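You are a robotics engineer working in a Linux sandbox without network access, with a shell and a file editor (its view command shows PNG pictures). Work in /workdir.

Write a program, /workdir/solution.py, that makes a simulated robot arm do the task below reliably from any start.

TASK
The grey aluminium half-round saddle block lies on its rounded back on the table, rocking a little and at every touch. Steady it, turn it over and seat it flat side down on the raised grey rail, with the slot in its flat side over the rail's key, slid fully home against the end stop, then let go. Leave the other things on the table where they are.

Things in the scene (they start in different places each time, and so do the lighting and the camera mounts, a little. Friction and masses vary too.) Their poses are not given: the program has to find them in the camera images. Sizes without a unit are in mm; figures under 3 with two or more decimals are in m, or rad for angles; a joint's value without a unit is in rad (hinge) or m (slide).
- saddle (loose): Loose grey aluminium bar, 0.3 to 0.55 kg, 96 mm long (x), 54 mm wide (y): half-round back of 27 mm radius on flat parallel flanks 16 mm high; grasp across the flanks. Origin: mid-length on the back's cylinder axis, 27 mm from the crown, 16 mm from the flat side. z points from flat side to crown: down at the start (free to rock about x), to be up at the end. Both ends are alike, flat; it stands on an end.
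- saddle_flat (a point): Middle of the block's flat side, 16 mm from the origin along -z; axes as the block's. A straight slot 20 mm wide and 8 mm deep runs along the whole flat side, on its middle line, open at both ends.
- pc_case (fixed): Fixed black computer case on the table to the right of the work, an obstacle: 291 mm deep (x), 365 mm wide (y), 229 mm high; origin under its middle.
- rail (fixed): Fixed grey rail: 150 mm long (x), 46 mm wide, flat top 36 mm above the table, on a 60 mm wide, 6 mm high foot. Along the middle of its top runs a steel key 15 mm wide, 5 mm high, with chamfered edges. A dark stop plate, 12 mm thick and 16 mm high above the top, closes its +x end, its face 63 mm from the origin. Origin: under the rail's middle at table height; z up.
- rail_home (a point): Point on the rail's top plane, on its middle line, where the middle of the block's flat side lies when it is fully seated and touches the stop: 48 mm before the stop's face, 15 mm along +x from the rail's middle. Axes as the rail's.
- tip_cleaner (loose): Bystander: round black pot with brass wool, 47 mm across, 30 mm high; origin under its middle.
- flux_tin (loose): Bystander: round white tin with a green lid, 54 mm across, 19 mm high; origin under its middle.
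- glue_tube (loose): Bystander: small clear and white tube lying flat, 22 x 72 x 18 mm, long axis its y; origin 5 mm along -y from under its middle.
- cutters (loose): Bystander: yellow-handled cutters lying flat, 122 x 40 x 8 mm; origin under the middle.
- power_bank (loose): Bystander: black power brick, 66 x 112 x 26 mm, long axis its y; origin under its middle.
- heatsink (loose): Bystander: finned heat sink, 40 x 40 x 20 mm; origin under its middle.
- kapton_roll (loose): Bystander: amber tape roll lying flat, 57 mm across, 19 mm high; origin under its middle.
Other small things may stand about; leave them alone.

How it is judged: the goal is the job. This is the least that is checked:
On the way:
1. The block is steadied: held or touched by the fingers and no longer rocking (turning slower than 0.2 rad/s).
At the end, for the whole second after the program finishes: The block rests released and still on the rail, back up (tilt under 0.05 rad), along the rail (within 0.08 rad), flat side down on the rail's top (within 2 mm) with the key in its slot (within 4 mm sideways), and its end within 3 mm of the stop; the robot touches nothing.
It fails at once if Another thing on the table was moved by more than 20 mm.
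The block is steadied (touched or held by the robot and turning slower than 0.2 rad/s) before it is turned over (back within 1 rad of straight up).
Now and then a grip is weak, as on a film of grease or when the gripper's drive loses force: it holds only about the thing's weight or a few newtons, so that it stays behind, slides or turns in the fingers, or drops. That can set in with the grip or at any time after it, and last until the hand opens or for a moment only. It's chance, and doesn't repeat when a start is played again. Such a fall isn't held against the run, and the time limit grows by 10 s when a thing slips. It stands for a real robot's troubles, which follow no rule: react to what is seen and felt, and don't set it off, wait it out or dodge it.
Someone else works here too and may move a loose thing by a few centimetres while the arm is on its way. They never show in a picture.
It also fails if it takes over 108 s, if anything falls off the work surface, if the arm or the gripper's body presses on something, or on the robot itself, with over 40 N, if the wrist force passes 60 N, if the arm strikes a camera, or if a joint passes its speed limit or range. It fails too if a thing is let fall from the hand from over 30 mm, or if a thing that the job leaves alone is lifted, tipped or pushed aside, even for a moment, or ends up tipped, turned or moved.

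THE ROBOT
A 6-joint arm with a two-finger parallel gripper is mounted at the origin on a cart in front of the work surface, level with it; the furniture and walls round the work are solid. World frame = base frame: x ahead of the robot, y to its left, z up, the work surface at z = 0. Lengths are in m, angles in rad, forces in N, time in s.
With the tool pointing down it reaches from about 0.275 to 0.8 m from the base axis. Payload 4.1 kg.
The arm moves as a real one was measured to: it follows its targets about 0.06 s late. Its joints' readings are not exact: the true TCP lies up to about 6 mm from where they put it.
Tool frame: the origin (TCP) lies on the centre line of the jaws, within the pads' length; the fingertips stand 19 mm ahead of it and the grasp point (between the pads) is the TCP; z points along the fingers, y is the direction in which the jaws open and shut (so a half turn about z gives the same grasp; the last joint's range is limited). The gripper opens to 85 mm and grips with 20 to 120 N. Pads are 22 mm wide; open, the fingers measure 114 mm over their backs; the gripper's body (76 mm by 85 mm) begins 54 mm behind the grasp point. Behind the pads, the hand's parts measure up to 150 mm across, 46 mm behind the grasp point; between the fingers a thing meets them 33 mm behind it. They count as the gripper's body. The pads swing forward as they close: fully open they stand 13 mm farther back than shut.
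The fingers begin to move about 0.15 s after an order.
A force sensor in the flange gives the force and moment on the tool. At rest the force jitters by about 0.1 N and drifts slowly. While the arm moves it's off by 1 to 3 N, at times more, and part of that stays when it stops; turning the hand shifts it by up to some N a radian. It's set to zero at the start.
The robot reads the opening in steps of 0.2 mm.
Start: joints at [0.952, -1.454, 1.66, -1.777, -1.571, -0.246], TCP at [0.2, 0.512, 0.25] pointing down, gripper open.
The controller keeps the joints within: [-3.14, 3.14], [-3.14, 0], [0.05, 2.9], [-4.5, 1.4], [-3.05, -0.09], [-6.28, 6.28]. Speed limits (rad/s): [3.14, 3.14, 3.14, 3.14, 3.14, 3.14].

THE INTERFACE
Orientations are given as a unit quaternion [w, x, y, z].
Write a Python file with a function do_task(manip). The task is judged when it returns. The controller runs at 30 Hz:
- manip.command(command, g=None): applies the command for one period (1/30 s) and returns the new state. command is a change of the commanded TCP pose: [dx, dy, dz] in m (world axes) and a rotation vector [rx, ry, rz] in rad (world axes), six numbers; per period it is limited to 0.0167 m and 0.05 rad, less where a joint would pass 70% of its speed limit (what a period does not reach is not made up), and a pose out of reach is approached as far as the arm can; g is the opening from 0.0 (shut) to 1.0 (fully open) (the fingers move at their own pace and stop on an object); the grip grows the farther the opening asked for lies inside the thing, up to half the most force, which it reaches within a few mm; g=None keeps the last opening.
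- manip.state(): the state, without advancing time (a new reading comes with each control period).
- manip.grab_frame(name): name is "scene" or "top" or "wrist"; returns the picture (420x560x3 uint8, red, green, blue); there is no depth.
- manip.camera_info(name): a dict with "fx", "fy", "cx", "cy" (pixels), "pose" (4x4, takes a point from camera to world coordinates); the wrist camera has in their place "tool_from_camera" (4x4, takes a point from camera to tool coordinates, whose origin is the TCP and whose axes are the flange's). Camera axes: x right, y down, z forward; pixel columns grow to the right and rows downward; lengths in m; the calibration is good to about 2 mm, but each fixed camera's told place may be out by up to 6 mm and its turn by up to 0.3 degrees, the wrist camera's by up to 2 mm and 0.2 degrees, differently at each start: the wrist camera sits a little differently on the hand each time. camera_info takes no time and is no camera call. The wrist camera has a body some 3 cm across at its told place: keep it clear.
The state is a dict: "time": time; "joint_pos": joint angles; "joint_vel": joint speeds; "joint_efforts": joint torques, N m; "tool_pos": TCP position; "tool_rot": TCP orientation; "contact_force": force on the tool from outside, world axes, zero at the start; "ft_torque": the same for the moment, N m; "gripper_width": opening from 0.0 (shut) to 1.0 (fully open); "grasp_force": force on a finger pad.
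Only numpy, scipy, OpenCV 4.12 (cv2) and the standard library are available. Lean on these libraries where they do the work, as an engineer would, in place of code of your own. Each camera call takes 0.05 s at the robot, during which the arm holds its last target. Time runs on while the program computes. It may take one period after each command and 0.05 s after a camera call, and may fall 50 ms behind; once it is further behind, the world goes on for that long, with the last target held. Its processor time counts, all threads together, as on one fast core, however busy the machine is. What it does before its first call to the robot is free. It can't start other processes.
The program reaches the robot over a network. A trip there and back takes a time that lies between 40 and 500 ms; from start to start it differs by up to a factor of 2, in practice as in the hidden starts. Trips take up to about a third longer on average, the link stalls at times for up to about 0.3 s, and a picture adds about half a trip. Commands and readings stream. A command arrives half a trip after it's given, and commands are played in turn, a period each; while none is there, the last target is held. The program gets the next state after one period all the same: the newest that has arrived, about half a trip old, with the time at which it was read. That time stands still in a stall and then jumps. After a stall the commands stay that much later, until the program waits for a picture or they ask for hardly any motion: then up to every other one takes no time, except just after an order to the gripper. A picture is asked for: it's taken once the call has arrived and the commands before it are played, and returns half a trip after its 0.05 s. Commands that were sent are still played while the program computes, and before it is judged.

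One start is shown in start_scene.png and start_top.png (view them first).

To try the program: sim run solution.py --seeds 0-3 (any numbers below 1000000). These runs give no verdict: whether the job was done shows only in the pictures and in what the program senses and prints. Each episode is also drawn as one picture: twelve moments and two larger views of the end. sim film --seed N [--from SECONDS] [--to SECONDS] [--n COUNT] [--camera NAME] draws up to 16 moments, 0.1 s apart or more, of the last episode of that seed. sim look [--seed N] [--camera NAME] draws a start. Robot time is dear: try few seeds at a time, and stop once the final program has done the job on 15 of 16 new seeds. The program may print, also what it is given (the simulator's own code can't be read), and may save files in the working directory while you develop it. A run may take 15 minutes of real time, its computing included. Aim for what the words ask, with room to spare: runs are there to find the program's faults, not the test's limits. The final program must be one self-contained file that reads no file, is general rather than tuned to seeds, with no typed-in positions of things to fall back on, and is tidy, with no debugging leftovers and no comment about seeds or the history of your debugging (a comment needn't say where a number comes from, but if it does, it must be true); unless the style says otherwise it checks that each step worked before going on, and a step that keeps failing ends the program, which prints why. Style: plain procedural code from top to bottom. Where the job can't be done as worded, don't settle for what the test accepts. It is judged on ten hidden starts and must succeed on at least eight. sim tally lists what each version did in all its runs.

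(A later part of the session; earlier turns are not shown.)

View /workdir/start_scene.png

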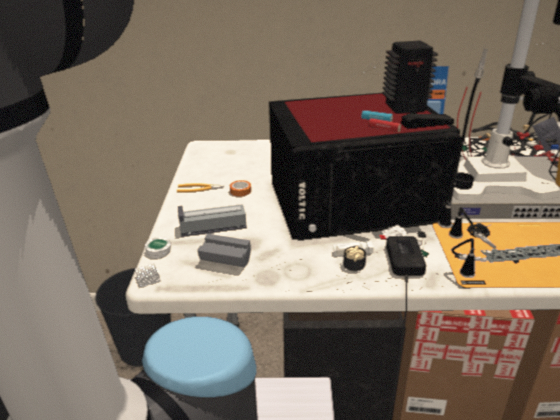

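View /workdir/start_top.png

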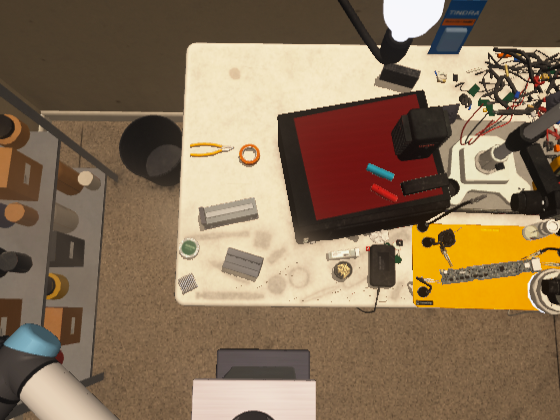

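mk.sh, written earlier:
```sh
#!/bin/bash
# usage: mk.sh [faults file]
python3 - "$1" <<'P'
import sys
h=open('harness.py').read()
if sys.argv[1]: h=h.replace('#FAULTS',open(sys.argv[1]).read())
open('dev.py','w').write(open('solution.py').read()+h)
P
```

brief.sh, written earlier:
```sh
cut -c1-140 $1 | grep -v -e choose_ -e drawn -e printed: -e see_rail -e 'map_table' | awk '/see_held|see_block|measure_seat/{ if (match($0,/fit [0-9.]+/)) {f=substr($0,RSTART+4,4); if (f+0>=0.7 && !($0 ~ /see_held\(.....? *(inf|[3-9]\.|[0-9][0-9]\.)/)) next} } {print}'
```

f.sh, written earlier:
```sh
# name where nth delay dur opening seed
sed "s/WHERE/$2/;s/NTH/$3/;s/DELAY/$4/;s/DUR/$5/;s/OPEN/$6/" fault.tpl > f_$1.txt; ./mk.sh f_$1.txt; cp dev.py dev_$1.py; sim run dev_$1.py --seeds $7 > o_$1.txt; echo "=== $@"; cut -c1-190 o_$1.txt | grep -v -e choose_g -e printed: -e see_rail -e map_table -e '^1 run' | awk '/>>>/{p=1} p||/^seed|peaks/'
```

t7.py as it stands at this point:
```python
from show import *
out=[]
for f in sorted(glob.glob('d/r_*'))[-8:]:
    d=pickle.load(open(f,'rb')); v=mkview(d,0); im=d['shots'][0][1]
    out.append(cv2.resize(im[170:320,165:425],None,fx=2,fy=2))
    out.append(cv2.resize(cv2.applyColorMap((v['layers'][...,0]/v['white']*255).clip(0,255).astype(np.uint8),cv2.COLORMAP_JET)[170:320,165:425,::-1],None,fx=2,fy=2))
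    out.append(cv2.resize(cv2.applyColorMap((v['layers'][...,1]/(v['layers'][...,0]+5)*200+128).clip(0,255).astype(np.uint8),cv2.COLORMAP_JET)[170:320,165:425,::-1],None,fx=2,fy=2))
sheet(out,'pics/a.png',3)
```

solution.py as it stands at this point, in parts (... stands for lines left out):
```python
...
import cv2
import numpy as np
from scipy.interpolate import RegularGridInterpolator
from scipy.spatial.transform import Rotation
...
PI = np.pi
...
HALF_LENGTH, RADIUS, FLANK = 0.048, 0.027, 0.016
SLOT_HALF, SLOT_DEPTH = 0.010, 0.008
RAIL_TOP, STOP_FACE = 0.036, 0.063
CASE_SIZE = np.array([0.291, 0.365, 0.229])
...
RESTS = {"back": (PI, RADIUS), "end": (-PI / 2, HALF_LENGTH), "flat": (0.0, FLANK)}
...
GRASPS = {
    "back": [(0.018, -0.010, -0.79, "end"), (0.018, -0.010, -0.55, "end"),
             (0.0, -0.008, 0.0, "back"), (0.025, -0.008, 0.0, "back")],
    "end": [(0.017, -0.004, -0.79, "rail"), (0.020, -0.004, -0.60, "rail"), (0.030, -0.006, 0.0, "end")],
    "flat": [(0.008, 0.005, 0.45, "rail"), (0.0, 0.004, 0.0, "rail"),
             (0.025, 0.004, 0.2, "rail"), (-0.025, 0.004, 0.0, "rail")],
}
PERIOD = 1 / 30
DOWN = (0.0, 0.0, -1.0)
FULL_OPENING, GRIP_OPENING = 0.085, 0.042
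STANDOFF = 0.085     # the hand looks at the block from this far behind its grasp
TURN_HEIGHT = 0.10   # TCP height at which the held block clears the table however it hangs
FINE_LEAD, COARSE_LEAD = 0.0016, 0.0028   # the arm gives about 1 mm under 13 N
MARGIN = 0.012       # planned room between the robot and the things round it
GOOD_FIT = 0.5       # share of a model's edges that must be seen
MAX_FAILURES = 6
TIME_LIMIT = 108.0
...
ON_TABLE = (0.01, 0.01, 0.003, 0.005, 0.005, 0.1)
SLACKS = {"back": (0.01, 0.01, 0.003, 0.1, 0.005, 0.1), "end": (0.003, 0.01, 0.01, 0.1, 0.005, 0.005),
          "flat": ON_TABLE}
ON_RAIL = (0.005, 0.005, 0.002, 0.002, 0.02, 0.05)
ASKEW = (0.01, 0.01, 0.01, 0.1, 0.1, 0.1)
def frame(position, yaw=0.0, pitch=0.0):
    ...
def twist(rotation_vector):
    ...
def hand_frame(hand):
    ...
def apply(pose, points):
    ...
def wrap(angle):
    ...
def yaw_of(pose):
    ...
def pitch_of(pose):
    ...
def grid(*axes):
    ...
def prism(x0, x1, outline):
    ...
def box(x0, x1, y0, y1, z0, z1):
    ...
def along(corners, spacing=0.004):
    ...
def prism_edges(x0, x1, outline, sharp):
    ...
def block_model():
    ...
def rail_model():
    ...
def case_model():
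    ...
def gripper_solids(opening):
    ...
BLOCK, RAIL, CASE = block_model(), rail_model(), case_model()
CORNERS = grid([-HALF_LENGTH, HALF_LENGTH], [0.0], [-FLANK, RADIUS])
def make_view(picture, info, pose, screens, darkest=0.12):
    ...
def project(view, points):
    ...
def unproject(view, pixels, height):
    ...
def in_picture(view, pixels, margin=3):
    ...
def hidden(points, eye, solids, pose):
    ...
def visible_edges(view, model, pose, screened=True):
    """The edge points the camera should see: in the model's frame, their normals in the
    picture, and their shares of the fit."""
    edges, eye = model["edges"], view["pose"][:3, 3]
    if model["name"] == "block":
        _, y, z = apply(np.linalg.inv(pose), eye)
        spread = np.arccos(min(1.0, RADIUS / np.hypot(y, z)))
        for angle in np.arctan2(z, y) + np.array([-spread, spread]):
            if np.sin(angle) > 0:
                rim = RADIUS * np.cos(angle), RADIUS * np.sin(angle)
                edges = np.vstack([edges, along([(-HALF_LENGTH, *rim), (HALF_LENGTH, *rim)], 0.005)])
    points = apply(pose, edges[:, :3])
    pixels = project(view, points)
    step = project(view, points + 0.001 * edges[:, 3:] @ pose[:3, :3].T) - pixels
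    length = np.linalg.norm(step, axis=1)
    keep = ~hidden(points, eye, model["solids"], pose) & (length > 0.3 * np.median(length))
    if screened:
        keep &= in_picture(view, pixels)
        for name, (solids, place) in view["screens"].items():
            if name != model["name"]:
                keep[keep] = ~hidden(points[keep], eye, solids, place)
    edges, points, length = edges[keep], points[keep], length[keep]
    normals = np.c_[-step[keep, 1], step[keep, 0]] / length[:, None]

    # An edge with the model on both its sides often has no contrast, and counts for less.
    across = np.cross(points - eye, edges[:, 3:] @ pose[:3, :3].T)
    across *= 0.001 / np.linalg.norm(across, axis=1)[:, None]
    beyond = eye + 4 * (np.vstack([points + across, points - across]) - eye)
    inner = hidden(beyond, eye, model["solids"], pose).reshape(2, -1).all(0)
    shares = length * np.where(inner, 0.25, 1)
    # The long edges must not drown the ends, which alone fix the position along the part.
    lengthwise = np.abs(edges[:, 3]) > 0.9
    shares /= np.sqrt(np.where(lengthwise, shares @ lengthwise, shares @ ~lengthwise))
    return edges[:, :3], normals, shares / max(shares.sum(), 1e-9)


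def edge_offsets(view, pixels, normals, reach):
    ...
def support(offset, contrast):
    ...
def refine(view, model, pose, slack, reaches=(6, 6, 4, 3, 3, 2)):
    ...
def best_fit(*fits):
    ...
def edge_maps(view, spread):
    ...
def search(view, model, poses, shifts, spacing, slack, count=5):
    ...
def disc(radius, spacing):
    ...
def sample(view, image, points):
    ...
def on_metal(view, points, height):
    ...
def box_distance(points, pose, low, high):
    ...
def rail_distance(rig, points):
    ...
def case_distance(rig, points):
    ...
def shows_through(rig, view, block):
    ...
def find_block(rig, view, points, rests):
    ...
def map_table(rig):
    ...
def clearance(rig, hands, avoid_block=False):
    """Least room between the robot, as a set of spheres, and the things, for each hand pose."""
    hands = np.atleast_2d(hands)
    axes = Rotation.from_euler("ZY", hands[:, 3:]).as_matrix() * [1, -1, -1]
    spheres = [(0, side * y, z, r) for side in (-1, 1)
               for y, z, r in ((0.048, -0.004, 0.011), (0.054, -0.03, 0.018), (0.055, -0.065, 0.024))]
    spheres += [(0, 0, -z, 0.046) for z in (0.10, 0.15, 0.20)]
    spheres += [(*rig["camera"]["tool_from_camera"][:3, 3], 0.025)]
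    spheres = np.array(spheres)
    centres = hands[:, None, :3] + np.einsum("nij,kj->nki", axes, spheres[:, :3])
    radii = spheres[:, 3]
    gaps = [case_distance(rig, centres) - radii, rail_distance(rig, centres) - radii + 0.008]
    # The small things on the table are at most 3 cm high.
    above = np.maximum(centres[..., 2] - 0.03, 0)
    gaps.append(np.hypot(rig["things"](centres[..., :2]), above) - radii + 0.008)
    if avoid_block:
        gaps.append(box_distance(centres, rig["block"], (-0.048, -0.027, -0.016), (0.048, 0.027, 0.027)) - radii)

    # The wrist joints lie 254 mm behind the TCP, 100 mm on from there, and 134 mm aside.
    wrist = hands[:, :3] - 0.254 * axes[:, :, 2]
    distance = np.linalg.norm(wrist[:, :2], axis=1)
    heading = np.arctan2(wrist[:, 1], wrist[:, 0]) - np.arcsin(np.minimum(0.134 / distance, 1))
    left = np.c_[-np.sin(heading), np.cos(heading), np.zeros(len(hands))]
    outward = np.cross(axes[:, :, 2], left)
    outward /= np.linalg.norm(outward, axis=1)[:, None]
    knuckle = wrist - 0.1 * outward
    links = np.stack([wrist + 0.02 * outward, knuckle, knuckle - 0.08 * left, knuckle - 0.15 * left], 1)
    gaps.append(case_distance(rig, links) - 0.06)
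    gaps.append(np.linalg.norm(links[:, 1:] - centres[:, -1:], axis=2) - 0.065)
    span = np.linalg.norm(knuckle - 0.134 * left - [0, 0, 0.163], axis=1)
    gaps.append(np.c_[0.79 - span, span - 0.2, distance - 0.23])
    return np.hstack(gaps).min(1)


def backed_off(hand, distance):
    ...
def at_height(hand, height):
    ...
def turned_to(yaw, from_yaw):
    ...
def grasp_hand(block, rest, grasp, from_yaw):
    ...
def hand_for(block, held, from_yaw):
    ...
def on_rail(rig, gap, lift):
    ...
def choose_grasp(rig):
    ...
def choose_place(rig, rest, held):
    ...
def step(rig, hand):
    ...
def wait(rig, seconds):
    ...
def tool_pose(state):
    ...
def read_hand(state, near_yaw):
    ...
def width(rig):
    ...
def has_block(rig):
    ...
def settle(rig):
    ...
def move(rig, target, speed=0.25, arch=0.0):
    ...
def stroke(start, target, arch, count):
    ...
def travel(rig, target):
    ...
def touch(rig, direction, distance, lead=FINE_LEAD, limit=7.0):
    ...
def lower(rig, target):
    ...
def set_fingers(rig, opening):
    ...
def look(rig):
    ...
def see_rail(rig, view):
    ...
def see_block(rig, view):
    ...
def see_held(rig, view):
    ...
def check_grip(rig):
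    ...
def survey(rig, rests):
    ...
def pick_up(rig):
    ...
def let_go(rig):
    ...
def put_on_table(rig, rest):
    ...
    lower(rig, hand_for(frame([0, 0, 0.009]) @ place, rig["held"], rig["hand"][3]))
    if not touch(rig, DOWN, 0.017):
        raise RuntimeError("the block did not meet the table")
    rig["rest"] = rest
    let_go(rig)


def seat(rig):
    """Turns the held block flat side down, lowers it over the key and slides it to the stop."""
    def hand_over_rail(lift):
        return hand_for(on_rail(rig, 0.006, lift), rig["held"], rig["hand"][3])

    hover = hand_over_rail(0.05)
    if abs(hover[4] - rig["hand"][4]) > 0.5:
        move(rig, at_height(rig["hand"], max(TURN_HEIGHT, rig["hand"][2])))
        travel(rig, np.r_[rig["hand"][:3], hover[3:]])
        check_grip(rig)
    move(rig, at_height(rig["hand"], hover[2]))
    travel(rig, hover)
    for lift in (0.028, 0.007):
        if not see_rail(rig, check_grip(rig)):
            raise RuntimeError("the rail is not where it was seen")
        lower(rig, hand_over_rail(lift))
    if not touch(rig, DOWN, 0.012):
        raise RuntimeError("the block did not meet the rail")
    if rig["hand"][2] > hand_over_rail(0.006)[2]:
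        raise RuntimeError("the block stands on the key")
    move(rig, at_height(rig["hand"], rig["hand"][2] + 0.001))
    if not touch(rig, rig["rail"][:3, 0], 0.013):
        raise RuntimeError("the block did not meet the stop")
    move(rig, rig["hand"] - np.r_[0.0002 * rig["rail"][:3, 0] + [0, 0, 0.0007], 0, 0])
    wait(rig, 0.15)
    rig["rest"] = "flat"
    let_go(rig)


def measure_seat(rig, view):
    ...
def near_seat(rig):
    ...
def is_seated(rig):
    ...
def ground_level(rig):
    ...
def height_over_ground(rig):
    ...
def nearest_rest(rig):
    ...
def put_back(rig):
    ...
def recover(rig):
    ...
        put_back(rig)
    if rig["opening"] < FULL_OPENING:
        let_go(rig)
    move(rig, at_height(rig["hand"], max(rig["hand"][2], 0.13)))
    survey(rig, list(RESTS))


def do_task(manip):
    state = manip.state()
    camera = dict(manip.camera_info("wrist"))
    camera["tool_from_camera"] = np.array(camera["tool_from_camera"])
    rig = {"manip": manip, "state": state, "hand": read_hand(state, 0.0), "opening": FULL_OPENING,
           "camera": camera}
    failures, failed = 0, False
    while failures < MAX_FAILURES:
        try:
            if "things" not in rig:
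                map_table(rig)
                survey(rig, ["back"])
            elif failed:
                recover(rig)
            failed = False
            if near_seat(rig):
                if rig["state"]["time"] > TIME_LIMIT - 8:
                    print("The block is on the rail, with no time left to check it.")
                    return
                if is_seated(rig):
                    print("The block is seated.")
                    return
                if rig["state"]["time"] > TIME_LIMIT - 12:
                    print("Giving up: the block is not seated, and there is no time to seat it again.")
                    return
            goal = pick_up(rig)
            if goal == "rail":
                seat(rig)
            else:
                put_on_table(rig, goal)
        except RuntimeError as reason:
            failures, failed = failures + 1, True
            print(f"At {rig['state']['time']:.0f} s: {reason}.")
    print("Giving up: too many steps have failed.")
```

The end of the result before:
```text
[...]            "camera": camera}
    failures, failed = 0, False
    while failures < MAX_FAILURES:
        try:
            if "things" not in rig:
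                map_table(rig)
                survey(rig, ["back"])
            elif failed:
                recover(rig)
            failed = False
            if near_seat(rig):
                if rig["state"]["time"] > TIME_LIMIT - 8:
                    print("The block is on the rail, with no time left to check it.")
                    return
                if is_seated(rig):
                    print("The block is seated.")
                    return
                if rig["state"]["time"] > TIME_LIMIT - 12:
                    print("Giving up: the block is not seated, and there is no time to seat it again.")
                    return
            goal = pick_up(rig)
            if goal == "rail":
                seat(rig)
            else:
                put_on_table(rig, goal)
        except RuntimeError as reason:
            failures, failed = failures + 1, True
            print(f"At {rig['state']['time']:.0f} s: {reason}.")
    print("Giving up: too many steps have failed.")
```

```bash
cd /workdir; python3 - <<'E'
s=open('solution.py').read()
def sub(a,b):
    global s
    assert s.count(a)==1,(a,s.count(a)); s=s.replace(a,b)
sub('''    def hand_over_rail(lift):
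        return hand_for(on_rail(rig, 0.006, lift), rig["held"], rig["hand"][3])

''','')
s=s.replace("hand_over_rail(","hand_over_rail(rig, ")
sub('''def seat(rig):''','''def hand_over_rail(rig, lift):
    """Hand pose that holds the block lift above the rail, a little short of the stop."""
    return hand_for(on_rail(rig, 0.006, lift), rig["held"], rig["hand"][3])


def seat(rig):''')
sub('''0.13)))
    survey''','''0.13)))
    # If it was last known in the air, it has come down since.
    rig["block"][2, 3] = min(rig["block"][2, 3], RAIL_TOP + FLANK)
    survey''')
sub('''    failures, failed = 0, False
    while failures < MAX_FAILURES:''','''    failures, failed = [], False
    while len(failures) < MAX_FAILURES:''')
sub('''            failures, failed = failures + 1, True
''','''            failures.append(reason)
            failed = True
''')
sub('''print("Giving up: too many steps have failed.")''','''print(f"Giving up after {MAX_FAILURES} failed steps; the last: {failures[-1]}.")''')
sub('''    step = project(view, points + 0.001 * edges[:, 3:] @ pose[:3, :3].T) - pixels
    length = np.linalg.norm(step, axis=1)''','''    tangents = project(view, points + 0.001 * edges[:, 3:] @ pose[:3, :3].T) - pixels
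    length = np.linalg.norm(tangents, axis=1)''')
sub("np.c_[-step[keep, 1], step[keep, 0]]","np.c_[-tangents[keep, 1], tangents[keep, 0]]")
sub('''def do_task(manip):
''','''def do_task(manip):
    """rig holds the commanded hand pose and opening, the last reading, and what has been seen."""
''')
sub('''    spheres = [(0, side * y''','''    # Fingers, gripper body and camera, as (x, y, z, radius) in tool coordinates.
    spheres = [(0, side * y''')
open('solution.py','w').write(s)
E
python3 -m pyflakes solution.py 2>&1 | head; sim run solution.py --seeds 100-107 | grep -v -e printed: -e drawn
```

```text
seed 100: ran (52.2 s, 1.32 s of it while the program computed)
  peaks (forces smoothed over 0.04 s; joint_speed as a share of its limit): {'wrist_N': 22.24, 'joint_speed': 0.48}
    Block on rail: gap -0.2 mm, sideways 0.1 mm, height -0.0 mm, pitch 0.000 rad, turn -0.011 rad.
    The block is seated.
seed 101: ran (50.04 s, 1.47 s of it while the program computed)
  peaks (forces smoothed over 0.04 s; joint_speed as a share of its limit): {'wrist_N': 16.96, 'joint_speed': 0.49}
    Block on rail: gap -0.2 mm, sideways 0.2 mm, height 0.3 mm, pitch 0.005 rad, turn -0.008 rad.
    The block is seated.
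seed 102: ran (58.69 s, 1.88 s of it while the program computed)
  peaks (forces smoothed over 0.04 s; joint_speed as a share of its limit): {'wrist_N': 21.85, 'joint_speed': 0.48}
    At 31 s: the fingers have no firm hold on the flanks.
    Block on rail: gap 0.5 mm, sideways 0.1 mm, height -0.0 mm, pitch 0.008 rad, turn -0.006 rad.
    The block is seated.
seed 103: ran (54.05 s, 1.34 s of it while the program computed)
  peaks (forces smoothed over 0.04 s; joint_speed as a share of its limit): {'wrist_N': 21.47, 'joint_speed': 0.46}
    Block on rail: gap 0.7 mm, sideways 0.1 mm, height -0.0 mm, pitch 0.007 rad, turn -0.006 rad.
    The block is seated.
seed 104: ran (50.31 s, 1.38 s of it while the program computed)
  peaks (forces smoothed over 0.04 s; joint_speed as a share of its limit): {'wrist_N': 25.75, 'joint_speed': 0.49}
    Block on rail: gap 0.1 mm, sideways 0.2 mm, height -0.1 mm, pitch 0.005 rad, turn -0.005 rad.
    The block is seated.
seed 105: ran (53.86 s, 1.43 s of it while the program computed)
  peaks (forces smoothed over 0.04 s; joint_speed as a share of its limit): {'wrist_N': 21.24, 'joint_speed': 0.49}; upsets: ['saddle was moved 29 mm at 3.6 s']
    Block on rail: gap -0.0 mm, sideways 0.1 mm, height 0.2 mm, pitch 0.003 rad, turn -0.001 rad.
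    The block is seated.
seed 106: ran (50.3 s, 1.53 s of it while the program computed)
  peaks (forces smoothed over 0.04 s; joint_speed as a share of its limit): {'wrist_N': 21.9, 'joint_speed': 0.48}
    Block on rail: gap -0.4 mm, sideways 0.3 mm, height -0.2 mm, pitch 0.002 rad, turn -0.013 rad.
    The block is seated.
seed 107: ran (50.39 s, 1.61 s of it while the program computed)
  peaks (forces smoothed over 0.04 s; joint_speed as a share of its limit): {'wrist_N': 19.01, 'joint_speed': 0.49}
    Block on rail: gap -0.0 mm, sideways 0.3 mm, height -0.1 mm, pitch 0.009 rad, turn -0.007 rad.
    The block is seated.
8 run
```

```bash
cd /workdir; sim run solution.py --seeds 108-115 | grep -v -e printed: -e drawn; python3 - <<'E'
import cv2,glob,numpy as np
out=[]
for s in range(100,116):
    im=cv2.imread(sorted(glob.glob('pics/film_*_%d.png'%s))[-1]); b=im[675:]
    t=np.hstack([b[60:330,150:450],b[120:390,740:1040]]).copy(); cv2.putText(t,str(s),(5,20),0,.7,(0,0,255),2); out.append(t)
out+= [np.zeros_like(t)]*2
cv2.imwrite('pics/a.png',np.vstack([np.hstack(out[i:i+3]) for i in range(0,18,3)]))
E
```

View /workdir/pics/a.png

```text
seed 108: ran (55.71 s, 1.34 s of it while the program computed)
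  peaks (forces smoothed over 0.04 s; joint_speed as a share of its limit): {'wrist_N': 23.75, 'joint_speed': 0.46}
    Block on rail: gap -0.1 mm, sideways 0.1 mm, height 0.1 mm, pitch 0.007 rad, turn -0.009 rad.
    The block is seated.
seed 109: ran (49.19 s, 1.46 s of it while the program computed)
  peaks (forces smoothed over 0.04 s; joint_speed as a share of its limit): {'wrist_N': 25.01, 'joint_speed': 0.48}
    Block on rail: gap 0.1 mm, sideways 0.1 mm, height 0.5 mm, pitch 0.003 rad, turn -0.001 rad.
    The block is seated.
seed 110: ran (47.48 s, 1.43 s of it while the program computed)
  peaks (forces smoothed over 0.04 s; joint_speed as a share of its limit): {'wrist_N': 18.74, 'joint_speed': 0.48}
    Block on rail: gap 0.1 mm, sideways 0.2 mm, height -0.0 mm, pitch 0.009 rad, turn -0.006 rad.
    The block is seated.
seed 111: ran (51.32 s, 1.59 s of it while the program computed)
  peaks (forces smoothed over 0.04 s; joint_speed as a share of its limit): {'wrist_N': 24.38, 'joint_speed': 0.48}
    Block on rail: gap 0.1 mm, sideways 0.1 mm, height -0.1 mm, pitch 0.001 rad, turn -0.006 rad.
    The block is seated.
seed 112: ran (49.13 s, 1.39 s of it while the program computed)
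  peaks (forces smoothed over 0.04 s; joint_speed as a share of its limit): {'wrist_N': 19.59, 'joint_speed': 0.48}
    Block on rail: gap -0.1 mm, sideways 0.3 mm, height 0.3 mm, pitch 0.010 rad, turn -0.009 rad.
    The block is seated.
seed 113: ran (53.12 s, 1.35 s of it while the program computed)
  peaks (forces smoothed over 0.04 s; joint_speed as a share of its limit): {'wrist_N': 19.78, 'joint_speed': 0.48}
    Block on rail: gap 0.2 mm, sideways 0.2 mm, height 0.2 mm, pitch 0.001 rad, turn -0.001 rad.
    The block is seated.
seed 114: ran (52.82 s, 1.4 s of it while the program computed)
  peaks (forces smoothed over 0.04 s; joint_speed as a share of its limit): {'wrist_N': 25.57, 'joint_speed': 0.46}
    Block on rail: gap -0.1 mm, sideways 0.1 mm, height -0.3 mm, pitch 0.002 rad, turn -0.004 rad.
    The block is seated.
seed 115: ran (57.22 s, 1.32 s of it while the program computed)
  peaks (forces smoothed over 0.04 s; joint_speed as a share of its limit): {'wrist_N': 18.18, 'joint_speed': 0.49}
    Block on rail: gap -0.1 mm, sideways 0.1 mm, height 0.2 mm, pitch 0.010 rad, turn -0.003 rad.
    The block is seated.
8 run
```

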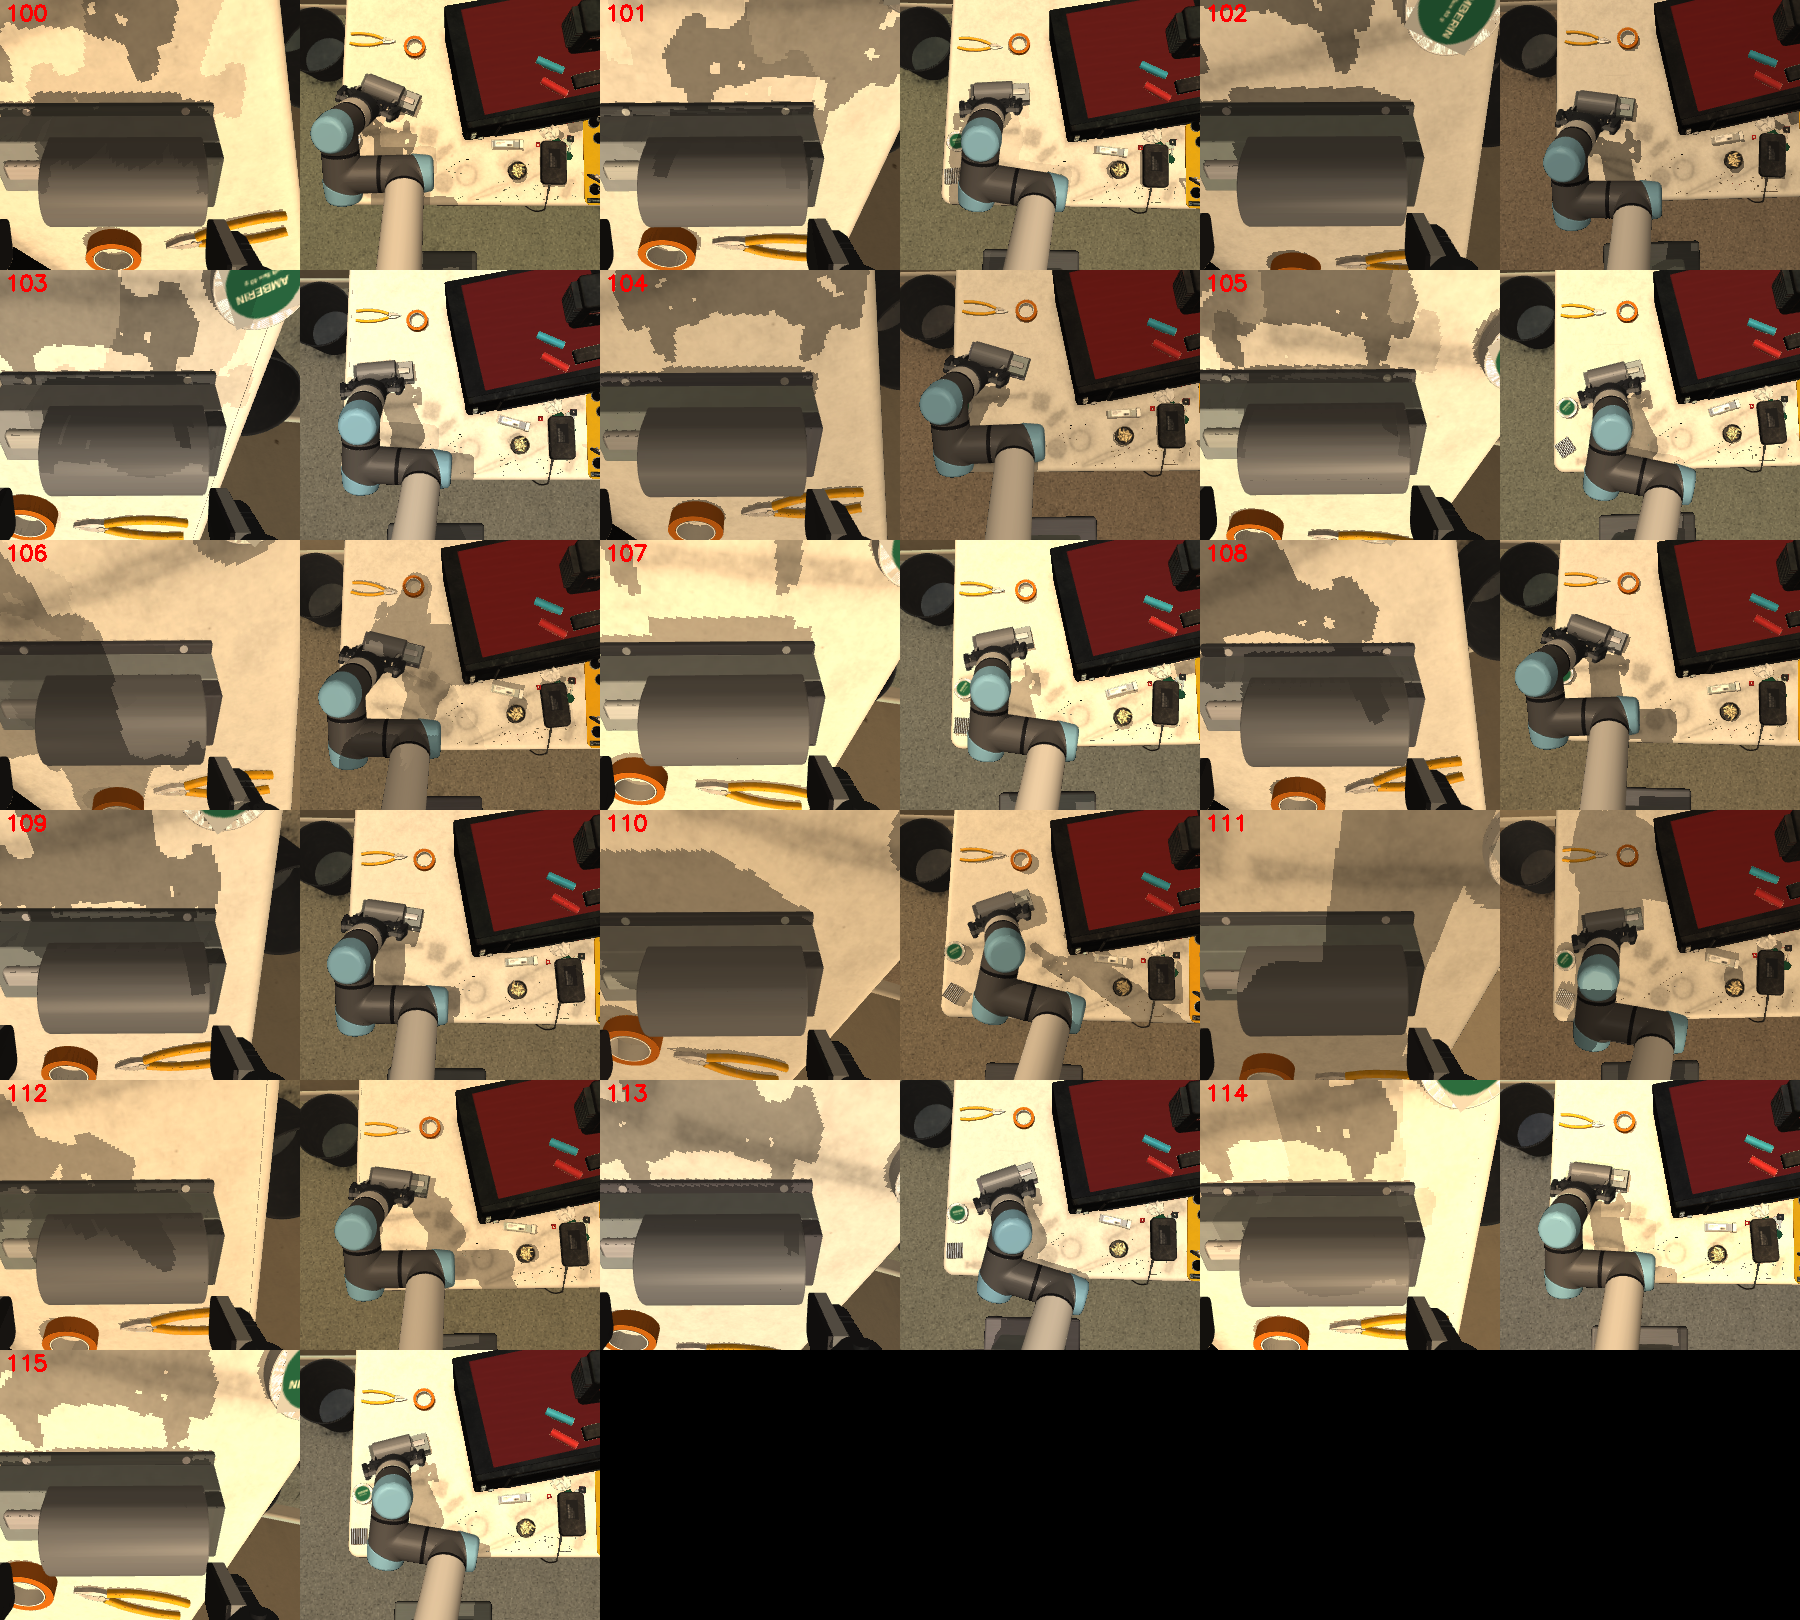

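```bash
cd /workdir; sim tally | tail -32 | cut -c1-220; rm -rf d __pycache__ dev*.py f_*.txt o*.txt t[0-9]*.py probe.py vis.py show.py sheet.py lg.py harness.py fault.tpl f.sh mk.sh brief.sh; ls; grep -n -i -E 'seed|debug|open\(' solution.py; wc -l solution.py
```

```text
versions 1-9: 22 runs
version 10, dev_a.py: 1 runs, on seeds 10; peak wrist force 19 N, highest fall 21 mm, largest shift of a thing to be left alone 0 mm
version 11, dev_b.py: 1 runs, on seeds 11; peak wrist force 22 N, highest fall 0 mm, largest shift of a thing to be left alone 0 mm
version 12, dev_c.py: 1 runs, on seeds 12; peak wrist force 20 N, highest fall 14 mm, largest shift of a thing to be left alone 0 mm
version 13, dev_d.py: 1 runs, on seeds 13; peak wrist force 14 N, highest fall 29 mm, largest shift of a thing to be left alone 22 mm
version 14, dev_d.py: 1 runs, on seeds 13; peak wrist force 17 N, highest fall 60 mm, largest shift of a thing to be left alone 12 mm
version 15, dev_e.py: 1 runs, on seeds 14; peak wrist force 60 N, highest fall 34 mm, largest shift of a thing to be left alone 0 mm
version 16, dev_f.py: 1 runs, on seeds 15; peak wrist force 62 N, highest fall 12 mm, largest shift of a thing to be left alone 0 mm
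version 17, dev_g.py: 1 runs, on seeds 16; peak wrist force 18 N, highest fall 57 mm, largest shift of a thing to be left alone 0 mm
version 18, dev_e.py: 1 runs, on seeds 14; peak wrist force 16 N, highest fall 26 mm, largest shift of a thing to be left alone 0 mm
version 19, dev_f.py: 1 runs, on seeds 15; peak wrist force 16 N, highest fall 11 mm, largest shift of a thing to be left alone 0 mm
version 20, dev_h.py: 1 runs, on seeds 17; peak wrist force 32 N, highest fall 4 mm, largest shift of a thing to be left alone 0 mm
version 21, solution.py as it stands: 16 runs, on seeds 100-115; peak wrist force 26 N, highest fall 0 mm, largest shift of a thing to be left alone 0 mm
pics
solution.py
start_scene.png
start_top.png
989 solution.py
```

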